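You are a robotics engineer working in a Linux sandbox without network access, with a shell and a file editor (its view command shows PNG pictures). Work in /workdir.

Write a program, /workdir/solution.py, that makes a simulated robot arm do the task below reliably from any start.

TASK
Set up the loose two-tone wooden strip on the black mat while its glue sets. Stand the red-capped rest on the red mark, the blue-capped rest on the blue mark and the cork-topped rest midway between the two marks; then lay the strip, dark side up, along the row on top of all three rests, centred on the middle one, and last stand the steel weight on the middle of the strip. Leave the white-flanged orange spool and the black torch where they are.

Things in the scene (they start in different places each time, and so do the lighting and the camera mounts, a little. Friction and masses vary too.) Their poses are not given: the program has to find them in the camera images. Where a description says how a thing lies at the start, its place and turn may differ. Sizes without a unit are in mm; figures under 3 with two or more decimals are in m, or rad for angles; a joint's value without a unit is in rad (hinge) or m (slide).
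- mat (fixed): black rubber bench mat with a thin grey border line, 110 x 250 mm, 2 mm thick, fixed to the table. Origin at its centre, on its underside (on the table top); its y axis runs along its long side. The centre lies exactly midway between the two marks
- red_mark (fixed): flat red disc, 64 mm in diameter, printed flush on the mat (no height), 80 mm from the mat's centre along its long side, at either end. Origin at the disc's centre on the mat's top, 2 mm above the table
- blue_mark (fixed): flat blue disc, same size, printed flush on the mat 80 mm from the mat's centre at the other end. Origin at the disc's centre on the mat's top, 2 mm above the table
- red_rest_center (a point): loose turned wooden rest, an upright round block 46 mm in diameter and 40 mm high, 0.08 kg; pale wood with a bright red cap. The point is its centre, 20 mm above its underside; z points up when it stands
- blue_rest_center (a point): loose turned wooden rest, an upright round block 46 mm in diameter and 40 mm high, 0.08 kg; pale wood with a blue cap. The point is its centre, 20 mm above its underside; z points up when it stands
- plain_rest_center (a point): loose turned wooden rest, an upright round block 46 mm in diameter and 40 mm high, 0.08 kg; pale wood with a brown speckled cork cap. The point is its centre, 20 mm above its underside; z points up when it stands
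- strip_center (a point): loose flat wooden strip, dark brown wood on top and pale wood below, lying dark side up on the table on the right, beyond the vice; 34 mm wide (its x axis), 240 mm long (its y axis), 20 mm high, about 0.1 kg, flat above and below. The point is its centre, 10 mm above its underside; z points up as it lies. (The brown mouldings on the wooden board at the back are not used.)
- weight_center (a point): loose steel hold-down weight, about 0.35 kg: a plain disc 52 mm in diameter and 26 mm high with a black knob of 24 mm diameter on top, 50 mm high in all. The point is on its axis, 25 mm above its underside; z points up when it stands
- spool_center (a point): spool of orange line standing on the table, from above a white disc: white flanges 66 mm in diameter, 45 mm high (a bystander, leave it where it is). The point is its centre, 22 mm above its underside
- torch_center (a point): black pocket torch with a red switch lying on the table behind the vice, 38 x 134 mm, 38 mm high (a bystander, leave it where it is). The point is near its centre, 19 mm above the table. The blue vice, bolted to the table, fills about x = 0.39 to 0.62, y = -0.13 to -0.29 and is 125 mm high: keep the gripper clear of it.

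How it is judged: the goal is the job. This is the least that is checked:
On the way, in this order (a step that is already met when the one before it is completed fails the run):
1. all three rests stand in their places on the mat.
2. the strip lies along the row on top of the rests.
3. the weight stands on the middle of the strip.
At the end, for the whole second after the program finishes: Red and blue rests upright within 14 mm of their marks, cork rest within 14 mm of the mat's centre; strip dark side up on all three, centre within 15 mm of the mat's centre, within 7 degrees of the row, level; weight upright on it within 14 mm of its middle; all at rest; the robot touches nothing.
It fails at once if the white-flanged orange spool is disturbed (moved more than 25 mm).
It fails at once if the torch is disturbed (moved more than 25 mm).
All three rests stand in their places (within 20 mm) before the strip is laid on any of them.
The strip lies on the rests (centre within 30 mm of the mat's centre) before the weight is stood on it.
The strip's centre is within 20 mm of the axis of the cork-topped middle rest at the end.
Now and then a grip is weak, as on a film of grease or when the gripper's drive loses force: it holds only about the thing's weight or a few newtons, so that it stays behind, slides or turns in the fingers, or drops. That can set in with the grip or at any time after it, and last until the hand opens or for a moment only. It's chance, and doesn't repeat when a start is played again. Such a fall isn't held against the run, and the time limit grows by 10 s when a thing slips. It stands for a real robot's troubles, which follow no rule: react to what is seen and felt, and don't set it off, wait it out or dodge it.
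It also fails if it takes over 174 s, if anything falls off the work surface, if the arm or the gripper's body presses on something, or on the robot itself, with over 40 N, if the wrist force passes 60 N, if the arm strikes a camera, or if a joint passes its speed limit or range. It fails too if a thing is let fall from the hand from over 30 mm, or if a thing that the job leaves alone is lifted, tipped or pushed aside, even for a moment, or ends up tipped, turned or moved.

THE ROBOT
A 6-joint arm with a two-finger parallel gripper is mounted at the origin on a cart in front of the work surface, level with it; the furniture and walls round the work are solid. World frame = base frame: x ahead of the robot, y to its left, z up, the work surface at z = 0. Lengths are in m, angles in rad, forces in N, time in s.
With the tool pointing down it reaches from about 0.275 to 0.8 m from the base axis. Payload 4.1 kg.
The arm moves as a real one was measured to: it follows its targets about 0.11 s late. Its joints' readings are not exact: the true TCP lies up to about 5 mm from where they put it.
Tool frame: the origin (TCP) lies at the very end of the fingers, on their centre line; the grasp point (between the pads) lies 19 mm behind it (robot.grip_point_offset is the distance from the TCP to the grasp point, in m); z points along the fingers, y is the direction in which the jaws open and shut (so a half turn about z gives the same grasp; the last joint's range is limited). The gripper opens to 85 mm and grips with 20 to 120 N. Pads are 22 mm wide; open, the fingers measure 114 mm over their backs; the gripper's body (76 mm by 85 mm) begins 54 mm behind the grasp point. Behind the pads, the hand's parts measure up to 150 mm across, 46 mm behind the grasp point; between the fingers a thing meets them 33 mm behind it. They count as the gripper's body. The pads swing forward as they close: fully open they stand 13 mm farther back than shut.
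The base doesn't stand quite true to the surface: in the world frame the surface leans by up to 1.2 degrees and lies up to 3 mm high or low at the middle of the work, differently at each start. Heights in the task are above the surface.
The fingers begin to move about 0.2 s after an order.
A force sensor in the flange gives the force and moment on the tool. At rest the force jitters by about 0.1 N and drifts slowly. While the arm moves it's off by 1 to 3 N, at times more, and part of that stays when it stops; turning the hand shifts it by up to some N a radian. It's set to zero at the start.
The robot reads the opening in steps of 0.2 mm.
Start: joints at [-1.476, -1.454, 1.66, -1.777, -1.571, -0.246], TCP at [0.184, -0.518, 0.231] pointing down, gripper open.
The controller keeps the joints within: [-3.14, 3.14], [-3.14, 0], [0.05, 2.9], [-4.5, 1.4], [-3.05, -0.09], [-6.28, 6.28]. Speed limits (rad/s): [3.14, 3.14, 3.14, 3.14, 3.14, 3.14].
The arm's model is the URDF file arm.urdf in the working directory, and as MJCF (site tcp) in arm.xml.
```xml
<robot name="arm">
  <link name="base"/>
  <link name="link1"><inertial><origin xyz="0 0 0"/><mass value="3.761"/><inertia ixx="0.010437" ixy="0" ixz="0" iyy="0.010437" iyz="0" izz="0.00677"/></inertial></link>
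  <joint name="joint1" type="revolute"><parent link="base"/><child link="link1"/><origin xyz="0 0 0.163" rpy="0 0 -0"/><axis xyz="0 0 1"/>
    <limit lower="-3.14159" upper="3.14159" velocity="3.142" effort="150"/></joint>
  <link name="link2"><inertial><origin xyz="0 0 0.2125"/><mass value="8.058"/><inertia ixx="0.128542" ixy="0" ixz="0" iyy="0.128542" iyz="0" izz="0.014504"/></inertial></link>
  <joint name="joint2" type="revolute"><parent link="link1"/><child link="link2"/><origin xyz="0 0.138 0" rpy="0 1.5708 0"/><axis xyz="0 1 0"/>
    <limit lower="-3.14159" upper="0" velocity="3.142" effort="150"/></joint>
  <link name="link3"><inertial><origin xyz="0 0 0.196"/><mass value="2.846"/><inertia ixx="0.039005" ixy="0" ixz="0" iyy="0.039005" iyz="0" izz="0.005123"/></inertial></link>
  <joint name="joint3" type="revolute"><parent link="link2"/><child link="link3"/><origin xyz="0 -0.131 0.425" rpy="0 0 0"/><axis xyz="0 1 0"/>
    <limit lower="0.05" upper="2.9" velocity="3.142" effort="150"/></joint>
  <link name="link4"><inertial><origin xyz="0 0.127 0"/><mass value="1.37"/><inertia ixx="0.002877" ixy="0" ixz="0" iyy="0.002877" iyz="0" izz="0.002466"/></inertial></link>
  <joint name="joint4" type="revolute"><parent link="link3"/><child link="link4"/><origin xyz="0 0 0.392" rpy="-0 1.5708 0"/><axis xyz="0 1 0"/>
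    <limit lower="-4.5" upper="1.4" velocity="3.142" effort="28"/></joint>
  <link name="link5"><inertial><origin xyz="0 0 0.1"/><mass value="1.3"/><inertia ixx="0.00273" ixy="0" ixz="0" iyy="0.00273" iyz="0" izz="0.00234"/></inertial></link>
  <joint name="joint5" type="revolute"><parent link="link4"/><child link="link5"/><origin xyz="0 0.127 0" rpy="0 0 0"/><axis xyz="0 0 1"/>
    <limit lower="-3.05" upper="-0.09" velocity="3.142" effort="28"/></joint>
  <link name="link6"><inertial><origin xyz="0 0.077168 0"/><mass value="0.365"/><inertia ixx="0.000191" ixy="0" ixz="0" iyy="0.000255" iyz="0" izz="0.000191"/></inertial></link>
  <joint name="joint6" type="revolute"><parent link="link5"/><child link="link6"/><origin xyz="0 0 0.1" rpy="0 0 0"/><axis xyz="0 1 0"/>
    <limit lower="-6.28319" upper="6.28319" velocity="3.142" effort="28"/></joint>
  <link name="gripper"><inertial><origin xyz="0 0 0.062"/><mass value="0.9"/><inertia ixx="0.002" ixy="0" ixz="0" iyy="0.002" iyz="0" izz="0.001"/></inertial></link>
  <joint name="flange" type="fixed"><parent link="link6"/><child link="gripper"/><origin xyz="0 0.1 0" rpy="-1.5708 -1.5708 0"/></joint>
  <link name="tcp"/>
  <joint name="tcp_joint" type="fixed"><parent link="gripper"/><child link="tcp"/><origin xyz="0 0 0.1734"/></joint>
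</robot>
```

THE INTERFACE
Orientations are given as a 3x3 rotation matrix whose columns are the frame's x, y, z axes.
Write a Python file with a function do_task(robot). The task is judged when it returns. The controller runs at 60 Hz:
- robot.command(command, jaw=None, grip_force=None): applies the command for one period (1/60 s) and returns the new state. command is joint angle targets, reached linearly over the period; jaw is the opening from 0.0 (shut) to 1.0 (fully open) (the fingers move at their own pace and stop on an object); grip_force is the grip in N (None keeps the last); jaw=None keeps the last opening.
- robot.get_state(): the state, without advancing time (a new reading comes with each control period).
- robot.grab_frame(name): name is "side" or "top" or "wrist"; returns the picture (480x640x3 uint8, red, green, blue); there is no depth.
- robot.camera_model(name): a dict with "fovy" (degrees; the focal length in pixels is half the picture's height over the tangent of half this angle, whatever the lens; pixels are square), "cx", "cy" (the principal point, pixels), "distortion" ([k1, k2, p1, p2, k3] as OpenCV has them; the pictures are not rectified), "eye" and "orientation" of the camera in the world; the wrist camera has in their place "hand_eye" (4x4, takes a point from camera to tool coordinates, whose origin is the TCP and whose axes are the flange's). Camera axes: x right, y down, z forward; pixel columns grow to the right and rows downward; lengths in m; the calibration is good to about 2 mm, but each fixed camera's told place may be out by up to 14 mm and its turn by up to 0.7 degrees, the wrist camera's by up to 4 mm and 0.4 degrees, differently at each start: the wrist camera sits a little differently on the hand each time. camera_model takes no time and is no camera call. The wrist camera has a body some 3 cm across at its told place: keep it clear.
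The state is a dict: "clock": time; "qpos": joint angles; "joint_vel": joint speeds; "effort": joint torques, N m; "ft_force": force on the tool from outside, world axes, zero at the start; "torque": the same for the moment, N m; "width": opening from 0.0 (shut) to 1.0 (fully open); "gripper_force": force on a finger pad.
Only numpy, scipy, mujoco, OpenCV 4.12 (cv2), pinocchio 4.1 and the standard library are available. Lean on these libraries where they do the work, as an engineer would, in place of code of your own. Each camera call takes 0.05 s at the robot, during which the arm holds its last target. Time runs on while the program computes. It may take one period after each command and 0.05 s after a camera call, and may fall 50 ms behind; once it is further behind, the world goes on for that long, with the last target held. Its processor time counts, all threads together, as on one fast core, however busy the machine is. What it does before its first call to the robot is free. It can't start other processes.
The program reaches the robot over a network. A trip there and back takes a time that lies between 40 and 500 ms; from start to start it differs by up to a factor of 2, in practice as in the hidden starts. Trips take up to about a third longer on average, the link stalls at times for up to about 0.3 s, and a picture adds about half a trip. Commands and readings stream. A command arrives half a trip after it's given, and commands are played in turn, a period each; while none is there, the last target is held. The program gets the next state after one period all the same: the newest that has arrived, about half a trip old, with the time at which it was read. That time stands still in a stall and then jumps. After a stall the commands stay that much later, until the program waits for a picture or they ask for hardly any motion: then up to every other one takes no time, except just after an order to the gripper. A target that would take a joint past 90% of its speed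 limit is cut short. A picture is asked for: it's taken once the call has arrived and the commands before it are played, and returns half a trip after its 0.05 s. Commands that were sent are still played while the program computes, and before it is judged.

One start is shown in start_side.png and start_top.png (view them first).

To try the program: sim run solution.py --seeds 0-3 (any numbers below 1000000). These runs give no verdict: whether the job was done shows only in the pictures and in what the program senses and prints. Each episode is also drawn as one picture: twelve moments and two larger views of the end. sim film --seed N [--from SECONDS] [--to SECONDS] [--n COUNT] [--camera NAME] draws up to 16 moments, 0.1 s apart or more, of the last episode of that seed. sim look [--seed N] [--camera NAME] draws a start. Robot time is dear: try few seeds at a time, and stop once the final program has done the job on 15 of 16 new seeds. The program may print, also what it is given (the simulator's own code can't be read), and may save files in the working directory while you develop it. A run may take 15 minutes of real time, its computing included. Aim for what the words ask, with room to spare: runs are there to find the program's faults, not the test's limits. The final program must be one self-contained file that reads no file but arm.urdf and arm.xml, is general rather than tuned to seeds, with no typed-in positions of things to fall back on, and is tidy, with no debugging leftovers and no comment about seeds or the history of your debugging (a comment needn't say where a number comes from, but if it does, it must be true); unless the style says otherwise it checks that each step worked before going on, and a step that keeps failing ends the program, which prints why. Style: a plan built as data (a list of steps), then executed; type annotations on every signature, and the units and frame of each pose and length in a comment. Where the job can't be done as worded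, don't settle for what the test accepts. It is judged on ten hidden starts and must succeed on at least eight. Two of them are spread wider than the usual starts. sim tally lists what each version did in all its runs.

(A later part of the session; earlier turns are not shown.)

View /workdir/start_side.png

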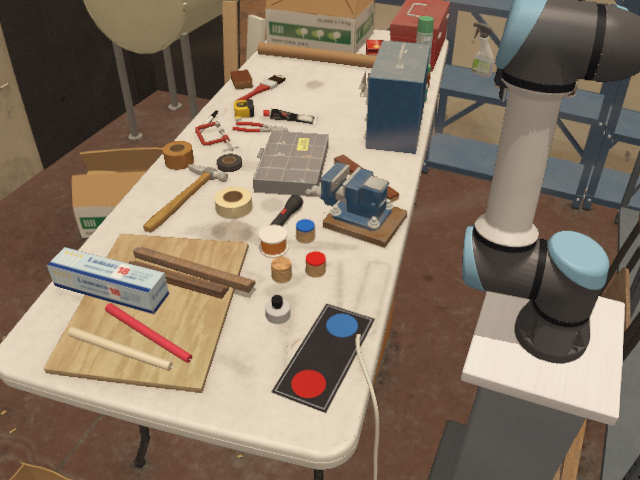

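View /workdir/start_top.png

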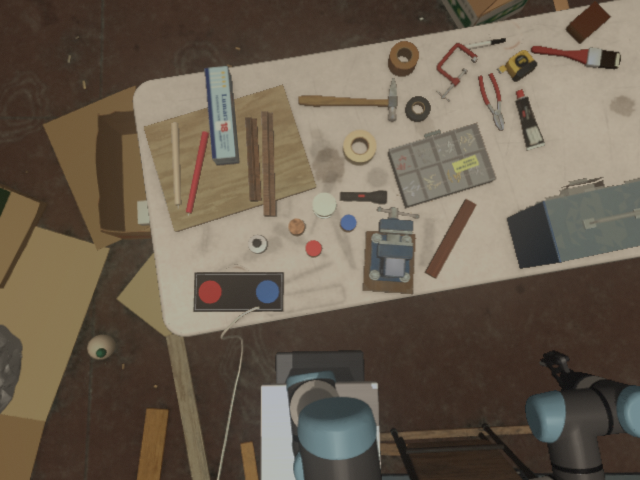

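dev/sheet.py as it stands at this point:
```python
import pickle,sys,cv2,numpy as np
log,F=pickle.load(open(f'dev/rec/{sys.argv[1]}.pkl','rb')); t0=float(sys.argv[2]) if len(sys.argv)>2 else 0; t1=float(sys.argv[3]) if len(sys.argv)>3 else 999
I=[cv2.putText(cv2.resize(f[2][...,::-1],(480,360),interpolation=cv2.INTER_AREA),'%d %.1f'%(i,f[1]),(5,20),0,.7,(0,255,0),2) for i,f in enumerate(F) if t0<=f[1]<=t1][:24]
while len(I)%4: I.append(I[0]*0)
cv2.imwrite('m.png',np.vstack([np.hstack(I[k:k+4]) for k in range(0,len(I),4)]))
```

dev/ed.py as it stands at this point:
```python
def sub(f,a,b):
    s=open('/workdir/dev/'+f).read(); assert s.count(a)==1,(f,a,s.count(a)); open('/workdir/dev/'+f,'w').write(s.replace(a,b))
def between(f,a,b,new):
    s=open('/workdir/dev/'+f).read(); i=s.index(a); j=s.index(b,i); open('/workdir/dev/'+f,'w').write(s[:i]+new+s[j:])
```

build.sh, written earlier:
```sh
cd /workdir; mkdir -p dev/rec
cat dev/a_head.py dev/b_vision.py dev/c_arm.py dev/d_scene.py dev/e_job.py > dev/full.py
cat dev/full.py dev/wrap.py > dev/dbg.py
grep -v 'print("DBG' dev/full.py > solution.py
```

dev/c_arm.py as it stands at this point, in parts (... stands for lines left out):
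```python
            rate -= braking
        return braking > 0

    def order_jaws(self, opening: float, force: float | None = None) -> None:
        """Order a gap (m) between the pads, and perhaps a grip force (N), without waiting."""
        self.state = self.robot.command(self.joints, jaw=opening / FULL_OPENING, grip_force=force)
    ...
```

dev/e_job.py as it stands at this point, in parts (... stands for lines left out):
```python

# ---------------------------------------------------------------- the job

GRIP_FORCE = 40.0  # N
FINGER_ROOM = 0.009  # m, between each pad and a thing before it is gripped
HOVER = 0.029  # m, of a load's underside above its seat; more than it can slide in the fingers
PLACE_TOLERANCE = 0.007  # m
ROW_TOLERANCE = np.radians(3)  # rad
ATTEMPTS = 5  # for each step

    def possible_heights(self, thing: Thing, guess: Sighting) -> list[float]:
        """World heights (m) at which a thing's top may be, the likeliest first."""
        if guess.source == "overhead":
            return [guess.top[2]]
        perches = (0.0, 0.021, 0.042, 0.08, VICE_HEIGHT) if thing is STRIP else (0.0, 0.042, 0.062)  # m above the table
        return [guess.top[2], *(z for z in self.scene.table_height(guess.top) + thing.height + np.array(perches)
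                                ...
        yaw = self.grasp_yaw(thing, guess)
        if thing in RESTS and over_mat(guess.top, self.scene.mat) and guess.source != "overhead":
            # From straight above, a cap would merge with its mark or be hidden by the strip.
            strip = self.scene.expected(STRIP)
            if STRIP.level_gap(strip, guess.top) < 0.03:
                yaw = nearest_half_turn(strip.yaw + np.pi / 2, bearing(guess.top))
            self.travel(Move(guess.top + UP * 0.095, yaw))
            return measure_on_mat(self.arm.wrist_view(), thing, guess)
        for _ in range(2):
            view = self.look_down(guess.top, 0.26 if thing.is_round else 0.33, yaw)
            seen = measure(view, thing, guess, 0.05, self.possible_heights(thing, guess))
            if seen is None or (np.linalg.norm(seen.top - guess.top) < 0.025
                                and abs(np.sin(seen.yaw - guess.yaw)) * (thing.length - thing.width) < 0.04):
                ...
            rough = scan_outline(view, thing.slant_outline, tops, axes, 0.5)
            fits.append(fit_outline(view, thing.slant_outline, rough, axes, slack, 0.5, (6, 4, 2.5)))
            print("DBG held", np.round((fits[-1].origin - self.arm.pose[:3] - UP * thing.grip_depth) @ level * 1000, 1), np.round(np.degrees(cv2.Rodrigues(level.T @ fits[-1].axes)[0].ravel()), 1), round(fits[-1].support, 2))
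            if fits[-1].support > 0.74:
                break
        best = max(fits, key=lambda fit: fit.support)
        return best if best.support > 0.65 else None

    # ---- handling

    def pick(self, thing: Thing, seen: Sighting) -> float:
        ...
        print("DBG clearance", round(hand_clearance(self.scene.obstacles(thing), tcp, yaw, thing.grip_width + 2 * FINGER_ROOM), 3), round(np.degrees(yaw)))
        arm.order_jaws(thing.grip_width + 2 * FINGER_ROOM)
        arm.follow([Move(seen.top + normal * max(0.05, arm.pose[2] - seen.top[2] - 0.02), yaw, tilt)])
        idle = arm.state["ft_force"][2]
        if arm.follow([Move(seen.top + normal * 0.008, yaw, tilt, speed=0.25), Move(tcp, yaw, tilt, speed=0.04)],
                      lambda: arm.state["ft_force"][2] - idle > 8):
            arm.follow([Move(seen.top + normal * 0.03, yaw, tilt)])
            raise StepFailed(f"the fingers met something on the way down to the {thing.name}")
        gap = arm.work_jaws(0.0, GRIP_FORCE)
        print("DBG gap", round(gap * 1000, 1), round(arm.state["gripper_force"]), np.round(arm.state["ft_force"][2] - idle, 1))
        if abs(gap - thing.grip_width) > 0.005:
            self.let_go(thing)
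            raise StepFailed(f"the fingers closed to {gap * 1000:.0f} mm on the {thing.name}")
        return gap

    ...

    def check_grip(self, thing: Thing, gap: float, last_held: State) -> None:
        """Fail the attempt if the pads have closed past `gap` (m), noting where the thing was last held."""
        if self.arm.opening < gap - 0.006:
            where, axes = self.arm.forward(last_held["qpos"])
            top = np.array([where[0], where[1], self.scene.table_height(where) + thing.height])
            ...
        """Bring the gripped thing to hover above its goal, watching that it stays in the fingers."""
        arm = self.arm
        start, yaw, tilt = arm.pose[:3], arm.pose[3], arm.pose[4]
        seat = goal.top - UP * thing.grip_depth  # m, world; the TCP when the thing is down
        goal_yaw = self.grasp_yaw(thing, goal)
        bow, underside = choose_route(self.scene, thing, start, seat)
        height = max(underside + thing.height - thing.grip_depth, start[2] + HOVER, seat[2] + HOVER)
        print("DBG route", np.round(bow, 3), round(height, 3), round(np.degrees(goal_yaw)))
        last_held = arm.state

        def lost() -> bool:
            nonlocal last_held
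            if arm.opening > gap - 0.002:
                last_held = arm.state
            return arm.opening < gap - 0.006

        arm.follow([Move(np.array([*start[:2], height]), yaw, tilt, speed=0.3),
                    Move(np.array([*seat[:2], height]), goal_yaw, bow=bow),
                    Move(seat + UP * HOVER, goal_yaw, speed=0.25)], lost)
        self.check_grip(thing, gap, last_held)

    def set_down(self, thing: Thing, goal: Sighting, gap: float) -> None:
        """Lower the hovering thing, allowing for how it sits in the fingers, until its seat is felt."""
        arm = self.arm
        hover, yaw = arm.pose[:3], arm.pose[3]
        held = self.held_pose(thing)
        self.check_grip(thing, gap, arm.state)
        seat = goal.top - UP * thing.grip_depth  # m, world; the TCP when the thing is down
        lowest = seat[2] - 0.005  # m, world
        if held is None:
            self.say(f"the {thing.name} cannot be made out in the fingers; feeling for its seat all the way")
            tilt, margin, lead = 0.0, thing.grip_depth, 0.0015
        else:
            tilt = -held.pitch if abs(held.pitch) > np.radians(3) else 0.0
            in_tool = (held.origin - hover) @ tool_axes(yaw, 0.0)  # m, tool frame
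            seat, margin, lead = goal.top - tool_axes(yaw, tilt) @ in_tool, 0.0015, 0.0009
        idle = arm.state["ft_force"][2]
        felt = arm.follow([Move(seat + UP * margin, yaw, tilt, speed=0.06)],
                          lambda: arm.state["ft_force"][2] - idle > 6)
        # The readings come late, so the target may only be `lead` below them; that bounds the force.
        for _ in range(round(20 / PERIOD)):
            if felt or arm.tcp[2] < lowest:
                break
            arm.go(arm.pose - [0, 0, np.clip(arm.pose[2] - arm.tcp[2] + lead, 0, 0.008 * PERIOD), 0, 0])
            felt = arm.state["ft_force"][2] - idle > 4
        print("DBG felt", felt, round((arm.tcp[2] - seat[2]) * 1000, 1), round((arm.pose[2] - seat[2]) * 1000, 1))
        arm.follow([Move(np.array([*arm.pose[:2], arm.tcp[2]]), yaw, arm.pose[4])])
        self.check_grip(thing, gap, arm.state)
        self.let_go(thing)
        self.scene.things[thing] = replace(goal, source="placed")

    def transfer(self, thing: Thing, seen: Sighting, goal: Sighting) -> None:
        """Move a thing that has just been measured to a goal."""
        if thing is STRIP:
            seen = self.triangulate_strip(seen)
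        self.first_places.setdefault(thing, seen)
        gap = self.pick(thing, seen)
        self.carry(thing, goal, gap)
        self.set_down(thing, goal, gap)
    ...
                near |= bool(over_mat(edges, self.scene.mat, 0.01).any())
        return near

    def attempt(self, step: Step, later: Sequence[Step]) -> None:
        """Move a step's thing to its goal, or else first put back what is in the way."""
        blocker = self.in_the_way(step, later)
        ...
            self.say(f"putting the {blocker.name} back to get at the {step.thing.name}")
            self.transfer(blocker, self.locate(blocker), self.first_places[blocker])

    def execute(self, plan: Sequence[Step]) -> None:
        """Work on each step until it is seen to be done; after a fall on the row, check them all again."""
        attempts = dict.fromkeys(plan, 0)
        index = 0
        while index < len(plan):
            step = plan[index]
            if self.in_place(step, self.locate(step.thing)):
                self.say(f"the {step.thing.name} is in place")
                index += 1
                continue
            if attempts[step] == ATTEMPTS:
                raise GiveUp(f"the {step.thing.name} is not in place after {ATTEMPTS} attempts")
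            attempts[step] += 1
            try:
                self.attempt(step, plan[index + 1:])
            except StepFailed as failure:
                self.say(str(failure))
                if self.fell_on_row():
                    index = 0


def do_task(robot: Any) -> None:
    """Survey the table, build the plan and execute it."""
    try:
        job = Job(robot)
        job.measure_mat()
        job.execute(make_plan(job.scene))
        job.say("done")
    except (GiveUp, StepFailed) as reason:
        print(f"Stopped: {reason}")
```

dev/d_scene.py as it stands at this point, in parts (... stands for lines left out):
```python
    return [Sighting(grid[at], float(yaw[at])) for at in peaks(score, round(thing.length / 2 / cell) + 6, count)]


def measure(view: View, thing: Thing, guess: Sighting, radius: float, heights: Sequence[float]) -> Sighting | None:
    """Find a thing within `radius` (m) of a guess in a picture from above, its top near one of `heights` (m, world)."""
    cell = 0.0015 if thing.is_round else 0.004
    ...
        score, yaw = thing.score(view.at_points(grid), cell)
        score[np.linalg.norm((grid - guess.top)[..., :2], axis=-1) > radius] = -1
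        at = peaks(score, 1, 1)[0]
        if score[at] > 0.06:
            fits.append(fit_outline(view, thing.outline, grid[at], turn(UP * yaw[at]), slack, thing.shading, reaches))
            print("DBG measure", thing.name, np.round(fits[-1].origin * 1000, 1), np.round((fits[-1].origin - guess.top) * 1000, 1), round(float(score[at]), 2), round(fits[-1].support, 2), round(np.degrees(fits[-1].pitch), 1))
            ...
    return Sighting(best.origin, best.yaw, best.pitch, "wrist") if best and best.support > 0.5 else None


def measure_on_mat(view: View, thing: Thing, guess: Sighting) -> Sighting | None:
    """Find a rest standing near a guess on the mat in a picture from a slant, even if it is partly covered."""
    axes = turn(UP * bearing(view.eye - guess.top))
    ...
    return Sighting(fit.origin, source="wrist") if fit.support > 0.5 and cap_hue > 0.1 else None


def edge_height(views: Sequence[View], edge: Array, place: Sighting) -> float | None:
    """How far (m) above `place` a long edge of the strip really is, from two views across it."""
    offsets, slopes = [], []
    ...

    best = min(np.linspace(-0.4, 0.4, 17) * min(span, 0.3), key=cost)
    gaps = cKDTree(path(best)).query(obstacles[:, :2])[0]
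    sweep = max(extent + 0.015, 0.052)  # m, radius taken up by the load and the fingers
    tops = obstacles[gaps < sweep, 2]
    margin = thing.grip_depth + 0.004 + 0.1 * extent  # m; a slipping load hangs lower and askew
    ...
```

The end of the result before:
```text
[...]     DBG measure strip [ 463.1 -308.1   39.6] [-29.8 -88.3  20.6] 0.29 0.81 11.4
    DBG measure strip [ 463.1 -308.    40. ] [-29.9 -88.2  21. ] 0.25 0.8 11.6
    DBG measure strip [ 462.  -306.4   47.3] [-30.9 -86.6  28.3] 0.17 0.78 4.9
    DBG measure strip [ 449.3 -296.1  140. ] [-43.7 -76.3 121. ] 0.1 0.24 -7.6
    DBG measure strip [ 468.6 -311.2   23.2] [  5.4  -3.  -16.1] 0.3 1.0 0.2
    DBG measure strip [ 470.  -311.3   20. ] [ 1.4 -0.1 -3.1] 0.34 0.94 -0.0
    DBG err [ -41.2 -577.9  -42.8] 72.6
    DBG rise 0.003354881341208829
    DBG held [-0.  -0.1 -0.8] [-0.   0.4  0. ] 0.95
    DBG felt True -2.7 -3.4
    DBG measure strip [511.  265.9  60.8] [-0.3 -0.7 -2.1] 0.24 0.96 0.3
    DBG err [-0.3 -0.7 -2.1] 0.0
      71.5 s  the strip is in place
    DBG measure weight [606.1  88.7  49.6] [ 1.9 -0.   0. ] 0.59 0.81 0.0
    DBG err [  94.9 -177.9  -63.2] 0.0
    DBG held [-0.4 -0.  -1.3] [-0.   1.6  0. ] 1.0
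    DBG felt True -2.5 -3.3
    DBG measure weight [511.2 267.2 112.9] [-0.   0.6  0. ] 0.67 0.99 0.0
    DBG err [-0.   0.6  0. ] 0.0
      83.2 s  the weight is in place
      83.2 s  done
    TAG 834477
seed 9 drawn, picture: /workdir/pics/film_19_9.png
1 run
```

```bash
cd /workdir; python dev/sheet.py 311130 38 100; cp m.png m2.png; python dev/sheet.py 543313 49 60
```

View /workdir/m2.png

View /workdir/m.png

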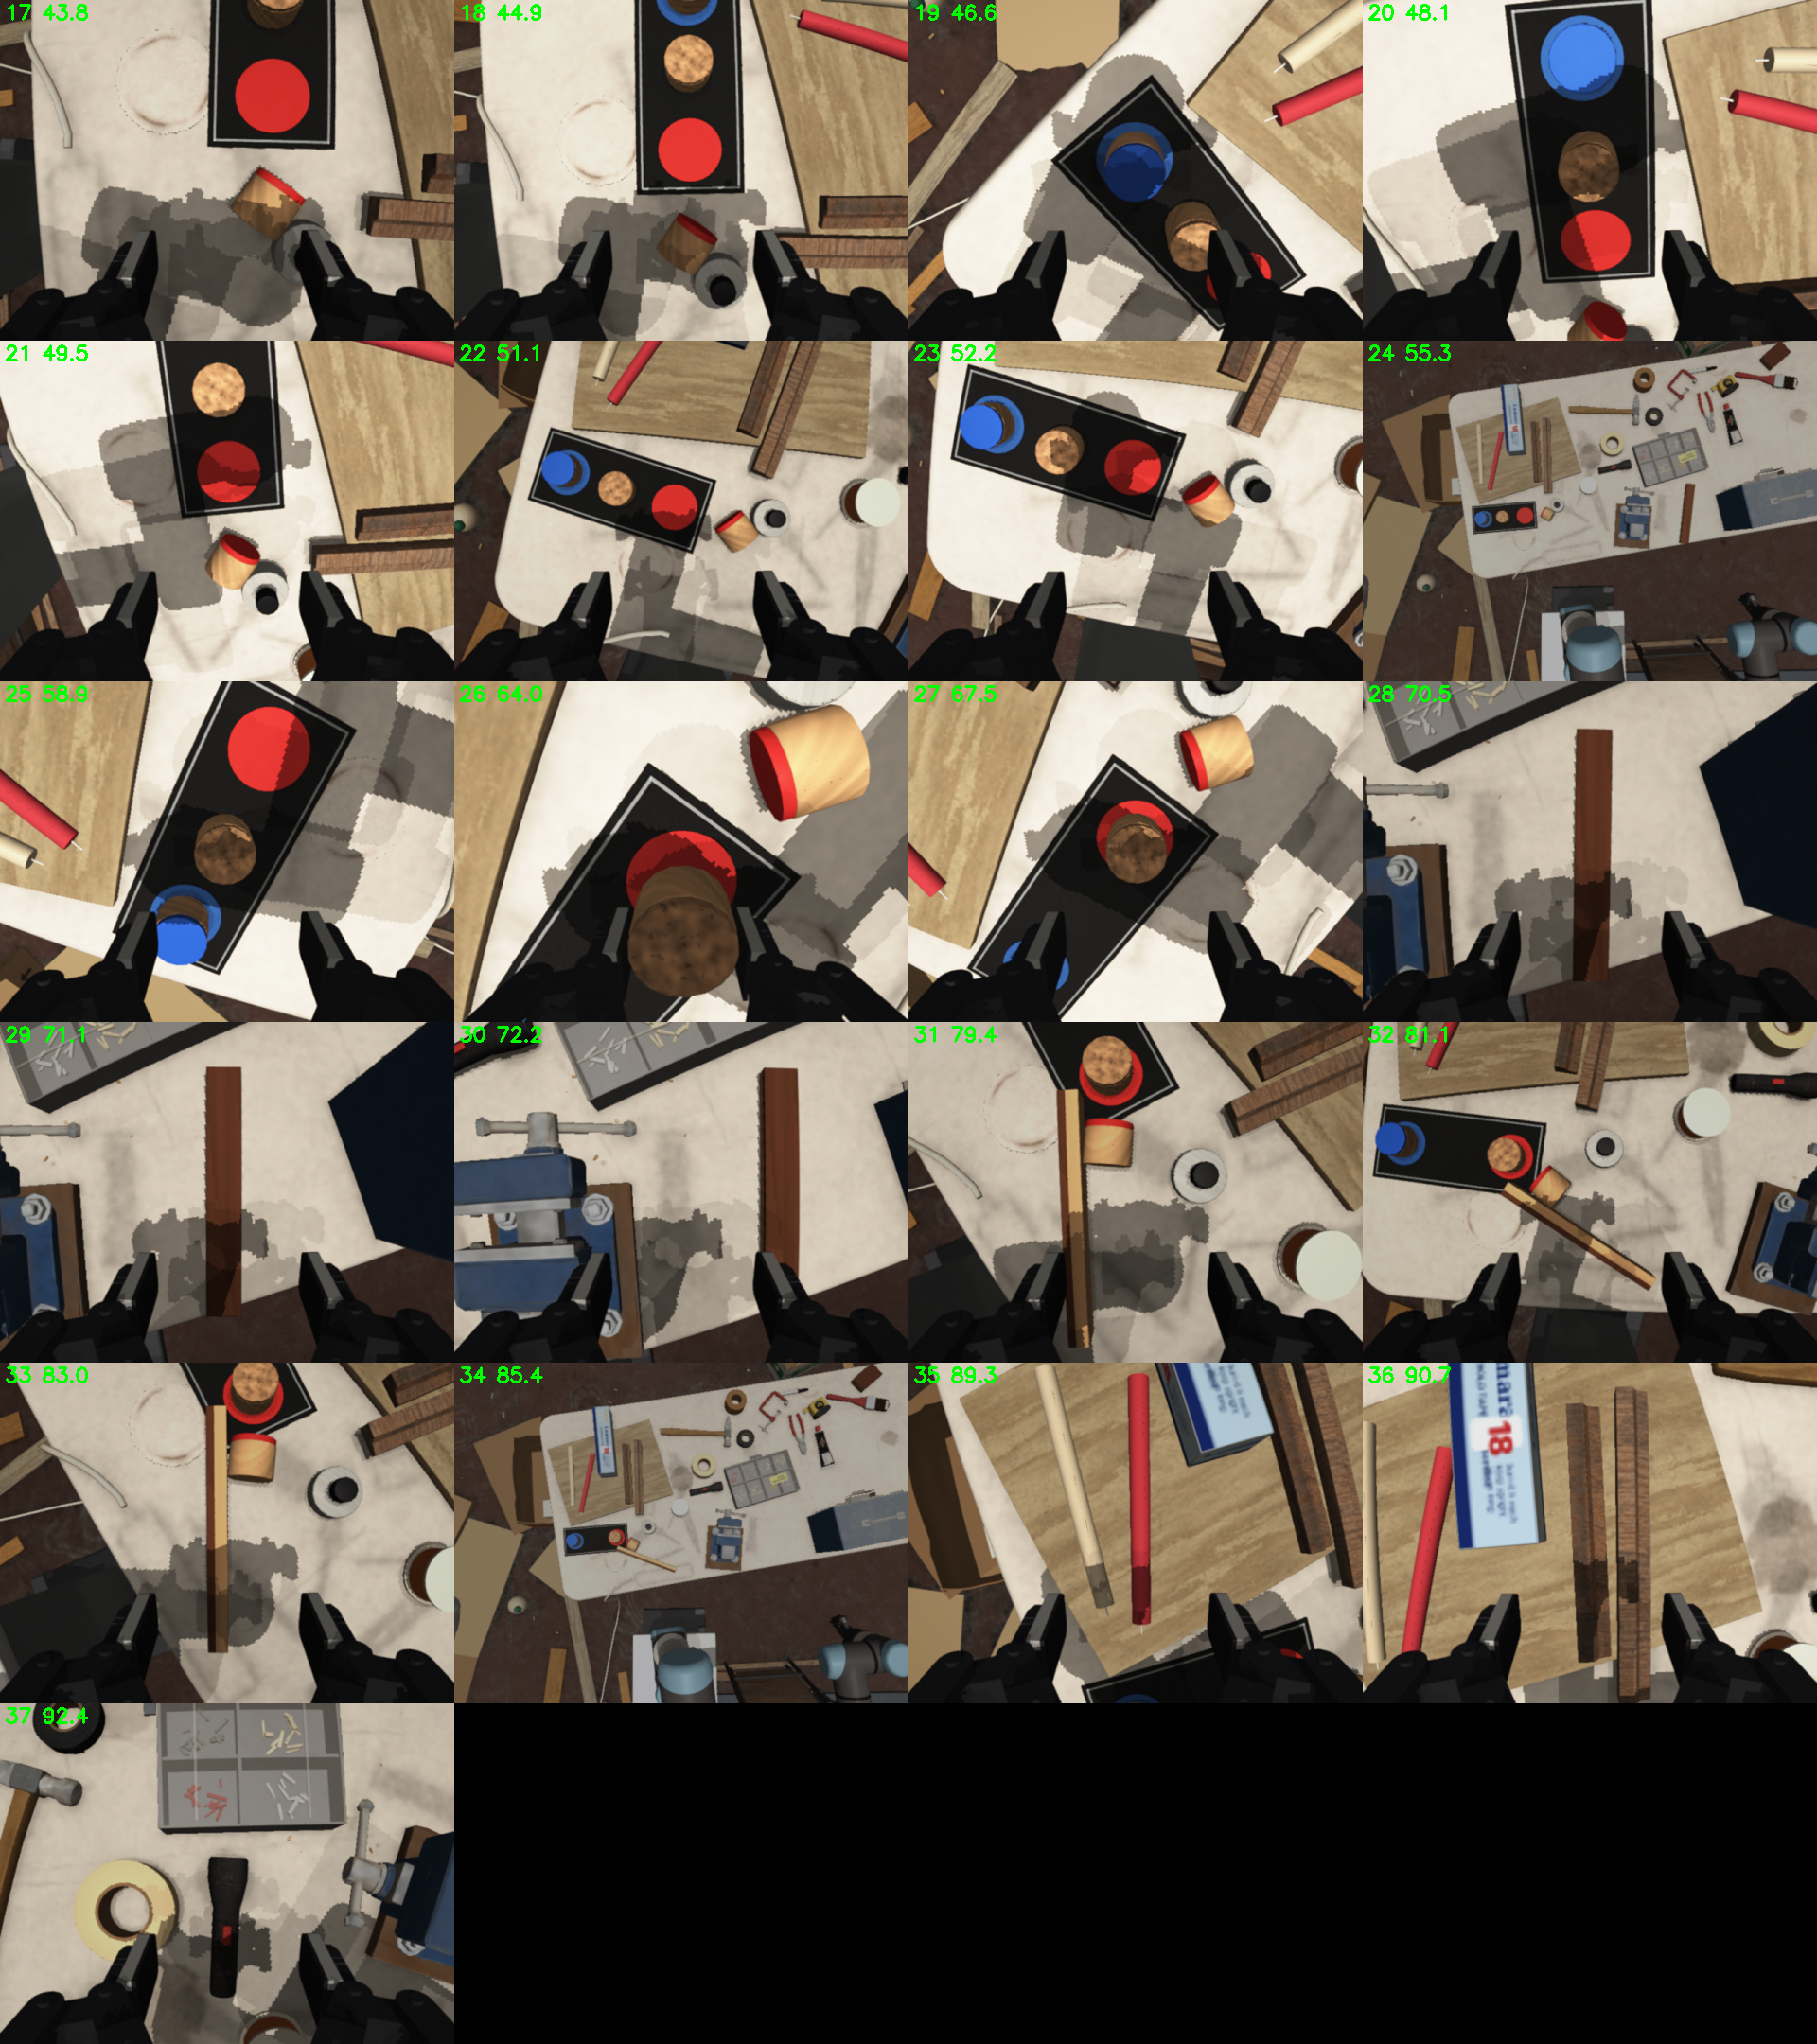

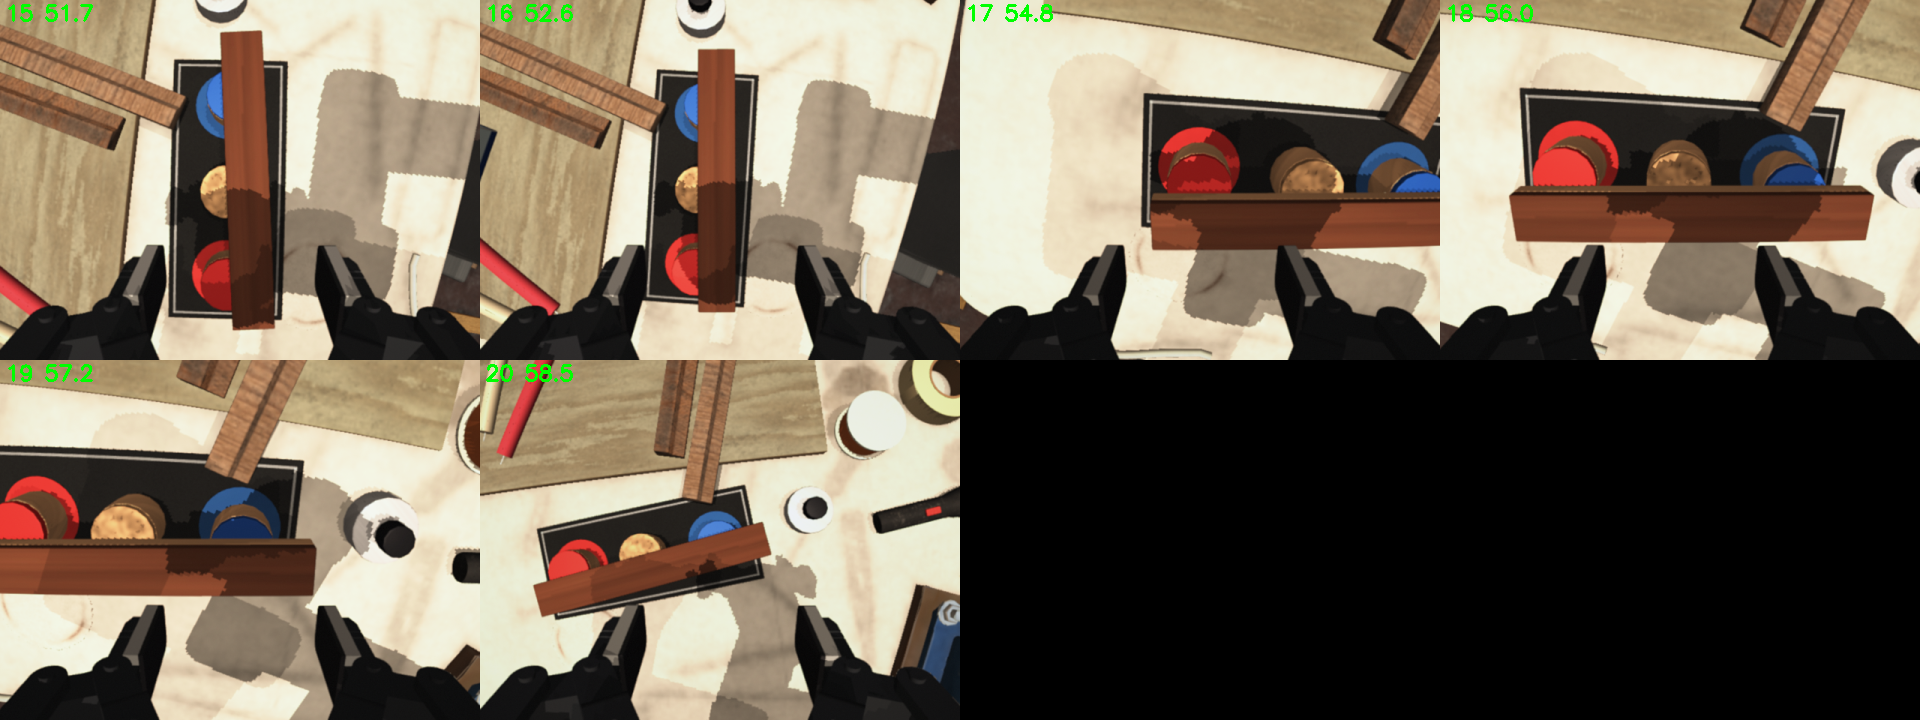

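```bash
cd /workdir/dev; python - <<'E'
from ed import *
sub('c_arm.py','    def order_jaws','''    def creep(self, to: Array, lead: float, stop: Callable[[], bool]) -> bool:
        """Feel straight towards `to` (m, world); returns True, easing off, once `stop` holds.

        The readings come late, so the target stays within `lead` (m) of them.  That bounds the
        force of a contact however slow the link is.
        """
        direction = (to - self.pose[:3]) / (np.linalg.norm(to - self.pose[:3]) + 1e-9)
        for _ in range(round(20 / PERIOD)):
            ahead, left = (self.pose[:3] - self.tcp) @ direction, (to - self.pose[:3]) @ direction
            if stop():
                self.follow([Move(self.pose[:3] - ahead * direction, self.pose[3], self.pose[4])])
                return True
            if left + ahead < 0.0005:
                break
            step = max(min(lead - ahead, left, 0.012 * PERIOD), 0.0)
            self.go(self.pose + [*(step * direction), 0, 0])
        return False

    def pressed(self, force: float) -> Callable[[], bool]:
        """A test for the upward force on the tool having grown by `force` (N) from now."""
        idle = self.state["ft_force"][2]
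        return lambda: self.state["ft_force"][2] - idle > force

    def order_jaws''')
sub('e_job.py','GRIP_FORCE = 40.0','GRIP_FORCE = 30.0')
sub('e_job.py','HOVER = 0.029','HOVER = 0.030')
between('e_job.py','        idle = arm.state["ft_force"][2]\n        if arm.follow([Move(seen.top + normal * 0.008','            arm.follow([Move(seen.top + normal * 0.03','''        blocked, near = arm.pressed(8), Move(seen.top + normal * 0.008, yaw, tilt, speed=0.25)
        if thing in self.first_places:  # it has been handled before, so what lies round it is less sure
            stopped = arm.follow([near], blocked) or arm.creep(tcp, 0.0018, blocked)
        else:
            stopped = arm.follow([near, Move(tcp, yaw, tilt, speed=0.04)], blocked)
        self.first_places.setdefault(thing, seen)
        if stopped:
''')
sub('e_job.py',', np.round(arm.state["ft_force"][2] - idle, 1))',', np.round(arm.state["ft_force"][2], 1))')
sub('e_job.py','''        self.first_places.setdefault(thing, seen)
        gap =''','        gap =')
between('e_job.py','        seat = goal.top - UP * thing.grip_depth  # m, world; the TCP when the thing is down\n        lowest','        self.let_go(thing)\n        self.scene','''        seat = goal.top - UP * thing.grip_depth  # m, world; the TCP when the thing is down
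        lowest = seat[2] - 0.005  # m, world
        if held is None:
            self.say(f"the {thing.name} cannot be made out in the fingers; feeling for its seat all the way")
        else:
            tilt = -held.pitch if abs(held.pitch) > np.radians(3) else 0.0
            in_tool = (held.origin - hover) @ tool_axes(yaw, 0.0)  # m, tool frame
            seat = goal.top - tool_axes(yaw, tilt) @ in_tool
            arm.follow([Move(np.array([*seat[:2], hover[2]]), yaw, tilt, speed=0.05)])
        touched = arm.pressed(5)

        def down() -> bool:
            return touched() or arm.opening < gap - SLIP_GAP

        if held is None or not arm.creep(np.array([*seat[:2], min(seat[2] + 0.001, hover[2])]), 0.0018, down):
            arm.creep(np.array([*seat[:2], lowest]), 0.001, down)
        print("DBG felt", round((arm.pose[2] - seat[2]) * 1000, 1), round(arm.state["gripper_force"]))
        self.check_grip(thing, gap, arm.state)
''')
s=open('e_job.py').read().replace('gap - 0.006','gap - SLIP_GAP').replace('PLACE_TOLERANCE = ','SLIP_GAP = 0.006  # m, by which the pads close once the load has left them\nPLACE_TOLERANCE = '); open('e_job.py','w').write(s)
between('e_job.py','            if fits[-1].support > 0.74','    # ---- handling','''            if fits[-1].support > 0.72:
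                return fits[-1]
        return fits[0] if fits[0].support > 0.6 else None

''')
sub('e_job.py','if guess.source == "overhead":\n            return [guess','if guess.source == "overhead" or thing in RESTS:\n            return [guess')
between('e_job.py','            strip = self.scene.expected(STRIP)','        for _ in range(2)','''            strip = self.scene.expected(STRIP)
            covered = bool(STRIP.level_gap(strip, guess.top) < thing.width / 2)
            if covered:
                yaw = nearest_half_turn(strip.yaw + np.pi / 2, bearing(guess.top))
            self.travel(Move(guess.top + UP * 0.095, yaw))
            standing = self.scene.table_height(guess.top) + MAT_THICKNESS + thing.height  # m, world
            return measure_on_mat(self.arm.wrist_view(), thing, np.array([*guess.top[:2], standing]), covered)
''')
between('d_scene.py','def measure_on_mat','def edge_height','''def measure_on_mat(view: View, thing: Thing, top: Array, covered: bool) -> Sighting | None:
    """Find a rest with its top near `top` (m, world) in a picture from a slant; if covered, by its near side."""
    outline = thing.slant_outline[thing.slant_outline[:, 0] > 0.01] if covered else thing.slant_outline
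    axes = turn(UP * bearing(view.eye - top))
    rough = scan_outline(view, outline, plane_grid(top - 0.03, top + 0.03, top[2], 0.001).reshape(-1, 3), axes, 0.5)
    fit = fit_outline(view, outline, rough, axes, [0.002, 0.002, 0.002 * (not covered), 0, 0, 0], 0.5, (3, 2.5))
    print("DBG slant", thing.name, np.round((fit.origin - top) * 1000, 1), round(fit.support, 2), covered)
    found = fit.support > 0.5 and (covered or rest_at(view, fit.origin) is thing)
    return Sighting(fit.origin, source="wrist") if found else None


''')
sub('d_scene.py','def measure(view','''def rest_at(view: View, top: Array) -> Thing:
    """The rest whose cap's hue is most like the one seen round `top` (m, world)."""
    colour = view.at_points(top + arc(0.014)[None, :, :3])
    return max(RESTS, key=lambda thing: np.median(thing.hue(colour)))


def measure(view''')
between('d_scene.py','        if score[at] > 0.06:','def measure_on_mat','''        if score[at] < 0.1:
            continue
        fit = fit_outline(view, thing.outline, grid[at], turn(UP * yaw[at]), slack, thing.shading, reaches)
        print("DBG measure", thing.name, np.round(fit.origin * 1000, 1), np.round((fit.origin - guess.top) * 1000, 1), round(float(score[at]), 2), round(fit.support, 2), round(np.degrees(fit.pitch), 1))
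        if (fit.support > (0.5 if thing is WEIGHT else 0.6) and abs(fit.origin[2] - height) < 0.03
                and (thing not in RESTS or rest_at(view, fit.origin) is thing)):
            fits.append(fit)
            if fit.support > 0.85:
                break
    best = max(fits, key=lambda fit: fit.support, default=None)
    return None if best is None else Sighting(best.origin, best.yaw, best.pitch, "wrist")


''')
between('d_scene.py','    sweep = max','    margin =','''    # The load and the fingers need this much room (m), less where they only move away from a neighbour.
    at_start = np.linalg.norm((obstacles - start)[:, :2], axis=1)
    sweep = np.clip(at_start - 0.002, 0.040, 0.052) if thing.is_round else extent + 0.015
    tops = obstacles[gaps < sweep, 2]
''')
between('e_job.py','    def attempt','def do_task','''    def execute(self, plan: Sequence[Step]) -> None:
        """Work on each step until it is seen to be done; after a fall on the row, check them all again."""
        attempts = dict.fromkeys(plan, 0)
        index = 0
        while index < len(plan):
            step, thing = plan[index], plan[index].thing
            blocker = self.in_the_way(step, plan[index + 1:])
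            seen = self.locate(thing) if blocker is None else self.look_closely(thing, self.scene.expected(thing))
            if seen is not None and self.in_place(step, seen):
                self.say(f"the {thing.name} is in place")
                index += 1
                continue
            if attempts[step] == ATTEMPTS:
                raise GiveUp(f"the {thing.name} is not in place after {ATTEMPTS} attempts")
            attempts[step] += 1
            try:
                if blocker is None:
                    self.transfer(thing, self.goal(step))
                else:
                    self.say(f"putting the {blocker.name} back to get at the {thing.name}")
                    self.locate(blocker)
                    self.transfer(blocker, self.first_places[blocker])
            except StepFailed as failure:
                self.say(str(failure))
                if self.fell_on_row():
                    index = 0


''')
between('e_job.py','    def transfer','        gap = self.pick','''    def transfer(self, thing: Thing, goal: Sighting) -> None:
        """Move a thing that has just been located to a goal."""
        seen = self.scene.things[thing]
        if thing is STRIP:
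            seen = self.triangulate_strip(seen)
''')
E
cd ..; sh dev/build.sh
echo "{'red rest':[.3],'blue rest':[.5],'weight':[.999]}" > dev/drop.txt; sim run dev/dbgdrop.py --seeds 7 > o.txt
echo "{'strip':[.85],'weight':[.3]}" > dev/drop.txt; sim run dev/dbgdrop.py --seeds 8 >> o.txt
echo "{'strip':[.25],'weight':[.02]}" > dev/drop.txt; sim run dev/dbgdrop.py --seeds 11 >> o.txt; grep -v -e 'DBG gap' -e 'DBG clear' o.txt
```

```text
seed 7: ran (25.33 s, 0.49 s of it while the program computed)
  peaks (forces smoothed over 0.04 s; joint_speed as a share of its limit): {'wrist_N': 11.83, 'joint_speed': 0.54}
  printed:
    DBG mount [-0.2 -0.8 -1. ] 0.96
    DBG mat [522.4 300.3  11.9] [-1.4 -3.5  9.9] 0.98 -86
    DBG measure blue rest [420.7  73.2  40.6] [-0.4  4.2 -9.2] 0.57 1.0 0.0
    DBG err [ -95.9 -306.9  -13.8] 0.0
    DBG route [-0.  0.  0.] 0.057 6
    FORCED DROP [0.469 0.227 0.057 0.089 0.   ]
      10.2 s  the blue rest slipped out of the fingers near [0.51 0.35 0.06]
    DBG slant blue rest [18.5 26.7  6.3] 0.31 False
      13.3 s  the blue rest is not where it was expected; searching from above
    Stopped: the blue rest is nowhere to be seen the right way up
    TAG 311130
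seed 7 drawn, picture: /workdir/pics/film_20_7.png
1 run
seed 8: ran (105.68 s, 1.0 s of it while the program computed)
  peaks (forces smoothed over 0.04 s; joint_speed as a share of its limit): {'wrist_N': 17.26, 'joint_speed': 0.63}
  printed:
    DBG mount [-1.  -1.1 -0.9] 0.98
    DBG mat [548.  174.    4.7] [-0.8  4.   2.7] 1.0 111
    DBG measure red rest [529.4  13.1  40.1] [ 2.7  1.6 -2.6] 0.46 1.0 0.0
    DBG err [  10.7 -235.4   -5.6] 0.0
    DBG route [ 0.035  0.002 -0.   ] 0.049 20
    DBG held [-0.2  0.   0.7] [0.  0.3 0. ] 1.0
    DBG felt -2.7 32
    DBG slant red rest [-0.3 -0.3 -2.4] 0.74 False
    DBG err [-0.3 -0.3 -2.4] 0.0
      17.5 s  the red rest is in place
    DBG measure cork rest [481.5 -75.7  40.5] [-0.3 -1.1  1.5] 0.38 1.0 0.0
    DBG err [ -66.5 -249.7   -4.3] 0.0
    DBG route [-0.  0.  0.] 0.048 -30
    DBG held [-0.4  0.   0.7] [-0.  0.  0.] 0.95
    DBG felt -1.6 32
    DBG slant cork rest [-0.4  0.  -1.2] 0.77 False
    DBG err [-0.4  0.  -1.3] 0.0
      34.0 s  the cork rest is in place
    DBG measure blue rest [465.1 167.8  39.7] [ 0.4  1.1 -3.2] 0.53 1.0 0.0
    DBG err [-112.1   68.3   -5.3] 0.0
    DBG route [-0.02  -0.034 -0.   ] 0.092 64
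    DBG held [0.3 0.1 1. ] [0.  0.3 0. ] 0.98
    DBG felt -2.2 32
    DBG slant blue rest [ 0.  -0.  -1.8] 0.8 False
    DBG err [ 0.  -0.  -2.3] 0.0
      48.0 s  the blue rest is in place
    DBG measure strip [ 509.2 -426.5   21.8] [-2.  -1.2  2.9] 0.47 1.0 0.0
    DBG err [ -38.8 -600.4  -43. ] 56.3
    DBG rise -9.736859651420308e-05
    DBG route [-0.045  0.003  0.   ] 0.16 -69
    FORCED DROP [ 0.52   0.089  0.16  -1.055  0.   ]
      58.7 s  the strip slipped out of the fingers near [0.54 0.16 0.16]
    DBG measure strip [531.4 156.9  62.5] [-11.5  -2.9  40.4] 0.38 0.97 0.7
    DBG measure strip [531.8 155.8  60.7] [-11.1  -3.9  38.5] 0.36 0.85 1.0
    DBG measure strip [531.4 156.9  62.5] [-11.5  -2.8  40.4] 0.34 0.97 0.7
    DBG measure strip [531.6 156.3  62.3] [ 0.2 -0.6 -0.2] 0.34 0.95 2.3
    DBG slant red rest [-1.6 -0.7  0. ] 0.7 True
    DBG err [-1.9 -1.  -0.4] 0.0
      63.2 s  the red rest is in place
    DBG slant cork rest [-0.2  0.4  0. ] 0.7 True
    DBG err [-0.6  0.4 -0.4] 0.0
      64.3 s  the cork rest is in place
    DBG slant blue rest [-2.7 -2.5  0. ] 0.75 True
    DBG err [-2.7 -2.5 -0.4] 0.0
      65.5 s  the blue rest is in place
    DBG measure strip [531.5 157.2  62. ] [-0.1  0.9 -0.3] 0.34 0.97 1.3
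    DBG err [-16.5 -16.8  -2.7] 2.6
    DBG rise -0.00038500797729764877
    DBG route [-0.  0.  0.] 0.083 -69
    DBG held [ 0.  -0.   0.5] [ 0.  -1.3 -0.1] 0.95
    DBG felt -1.8 31
    DBG measure strip [547.  173.6  62. ] [-1.  -0.4 -2.8] 0.29 0.94 1.1
    DBG err [-1.  -0.4 -2.8] 0.4
      83.5 s  the strip is in place
    DBG measure weight [626.9   3.5  53.2] [-2.   0.9  0. ] 0.61 0.69 0.0
    DBG err [  78.9 -170.5  -61.6] 0.0
    DBG route [-0.068 -0.032  0.   ] 0.125 -66
      88.5 s  the weight slipped out of the fingers near [0.63 0.   0.05]
    DBG measure weight [626.1   3.2  53.1] [-0.4 -0.3  0. ] 0.61 0.62 0.0
    DBG measure weight [623.5   3.1  95.1] [-3.  -0.5 42. ] 0.6 0.31 0.0
    DBG measure weight [623.2  -1.7 115.1] [-3.3 -5.3 62. ] 0.52 0.24 0.0
    DBG measure weight [626.1   3.2  53.1] [-0.  -0.1  0. ] 0.61 0.62 0.0
    DBG measure weight [623.2   2.6  95.1] [-3.  -0.7 42. ] 0.59 0.21 0.0
    DBG measure weight [628.   -2.2 115.1] [ 1.8 -5.5 62. ] 0.52 0.33 0.0
    DBG err [  78.1 -170.8  -61.6] 0.0
    DBG route [-0.068 -0.031  0.   ] 0.125 -66
    DBG held [-0.1 -0.1 -3.5] [-0.  1.  0.] 0.97
    DBG felt -3.0 31
    DBG measure weight [547.3 173.4 114.7] [-0.7 -0.6  0. ] 0.61 0.94 0.0
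    DBG err [-0.7 -0.6  0. ] 0.0
     104.3 s  the weight is in place
     104.3 s  done
    TAG 543313
seed 8 drawn, picture: /workdir/pics/film_21_8.png
1 run
seed 11: ran (99.77 s, 0.78 s of it while the program computed)
  peaks (forces smoothed over 0.04 s; joint_speed as a share of its limit): {'wrist_N': 27.68, 'joint_speed': 0.64}
  printed:
    DBG mount [-3.2  1.4  1.1] 1.0
    DBG mat [ 4.589e+02  2.443e+02 -4.000e-01] [18.9 -0.7 -2.4] 1.0 88
    DBG measure red rest [483.5 -64.7  37.1] [-0.4  1.  -0.5] 0.6 1.0 0.0
    DBG err [  21.3 -388.9   -2.6] 0.0
    DBG route [-0.09  -0.005  0.   ] 0.094 89
    DBG held [-0.4  0.1  1. ] [-0.   0.5 -0. ] 0.98
    DBG felt -1.6 32
    DBG slant red rest [ 0.3 -0.3 -1.7] 0.82 False
    DBG err [ 0.3 -0.3 -1.7] 0.0
      20.2 s  the red rest is in place
    DBG measure cork rest [558.   -9.4  37.3] [-0.5 -2.2  0. ] 0.4 1.0 0.0
    DBG err [  99.2 -253.7   -2.4] 0.0
    DBG route [-0.013 -0.005  0.   ] 0.094 52
    DBG held [0.1 0.1 1.6] [ 0.  -0.4 -0. ] 0.98
    DBG felt -1.2 32
    DBG slant cork rest [ 0.4  0.3 -0.3] 0.78 False
    DBG err [ 0.4  0.3 -0.3] 0.0
      34.6 s  the cork rest is in place
    DBG measure blue rest [552.4 115.6  36.9] [-1.   1.8 -0.5] 0.64 1.0 0.0
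    DBG err [ 96.8 -48.8  -2.6] 0.0
    DBG route [-0. -0.  0.] 0.043 56
    DBG held [-0.3  0.2  0.9] [0.  0.2 0. ] 0.95
    DBG felt -1.0 32
    DBG slant blue rest [ 0.1 -0.3 -0.9] 0.83 False
    DBG err [ 0.1 -0.3 -0.9] 0.0
      47.8 s  the blue rest is in place
    DBG measure strip [ 522.1 -421.    21.2] [ 3.9 -0.6  4.5] 0.48 1.0 0.0
    DBG err [  63.2 -665.3  -38.4] 76.8
    DBG rise 0.0008239749697751743
    DBG route [ 0.015  0.001 -0.   ] 0.158 88
    FORCED DROP [ 0.517 -0.248  0.158  0.535  0.   ]
      58.3 s  the strip slipped out of the fingers near [ 0.51 -0.09  0.16]
    DBG measure strip [499.4 -48.   27.9] [-7.2 41.7 10.8] 0.45 0.89 0.7
    DBG measure strip [498.4 -47.   27.8] [-1.   1.  -0.1] 0.42 0.57 0.6
    DBG measure strip [495. -47.  17.] [ -4.4   1.  -10.9] 0.46 1.0 -0.2
    DBG measure strip [494.8 -47.1  17. ] [-0.2 -0.1  0. ] 0.46 1.0 0.1
    DBG err [  35.9 -291.4  -42.6] 74.8
    DBG rise 0.00043447721942391795
    DBG route [ 0.073  0.009 -0.   ] 0.158 88
    DBG held [-0.  -0.1 -3. ] [-0.  -1.  -0.1] 0.97
    DBG felt -2.6 38
    DBG measure strip [459.4 244.6  57.5] [ 0.5  0.3 -2.1] 0.27 0.97 0.2
    DBG err [ 0.5  0.3 -2.1] 0.2
      79.5 s  the strip is in place
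    DBG measure weight [484.1  23.3  47.3] [-1.5  1.4  0. ] 0.81 0.85 0.0
    DBG err [  25.2 -221.   -62.3] 0.0
    DBG route [ 0.088  0.01  -0.   ] 0.12 88
    FORCED DROP [0.491 0.029 0.12  1.515 0.   ]
      85.4 s  the weight slipped out of the fingers near [0.55 0.11 0.12]
    DBG measure weight [514.6 128.  109.2] [-39.6  17.3  62. ] 0.25 0.21 0.0
    DBG measure weight [520.5 -16.9  47.2] [ -33.6 -127.6    0. ] 0.18 0.19 0.0
    DBG measure weight [592.2 268.2  89.2] [ 38.1 157.6  42. ] 0.14 0.07 0.0
    DBG measure weight [611.4 184.2 109.2] [57.3 73.6 62. ] 0.13 0.1 0.0
      88.9 s  the weight is not where it was expected; searching from above
    DBG measure weight [519.8 -13.6  47.2] [ 2.2 -3.1  0. ] 0.61 0.14 0.0
    DBG measure weight [518.  -11.1  89.2] [ 0.4 -0.5 42. ] 0.47 0.12 0.0
    DBG measure weight [515.7 -11.8 109.2] [-2.  -1.3 62. ] 0.38 0.19 0.0
    Stopped: the weight is nowhere to be seen the right way up
    TAG 326051
seed 11 drawn, picture: /workdir/pics/film_22_11.png
1 run
```

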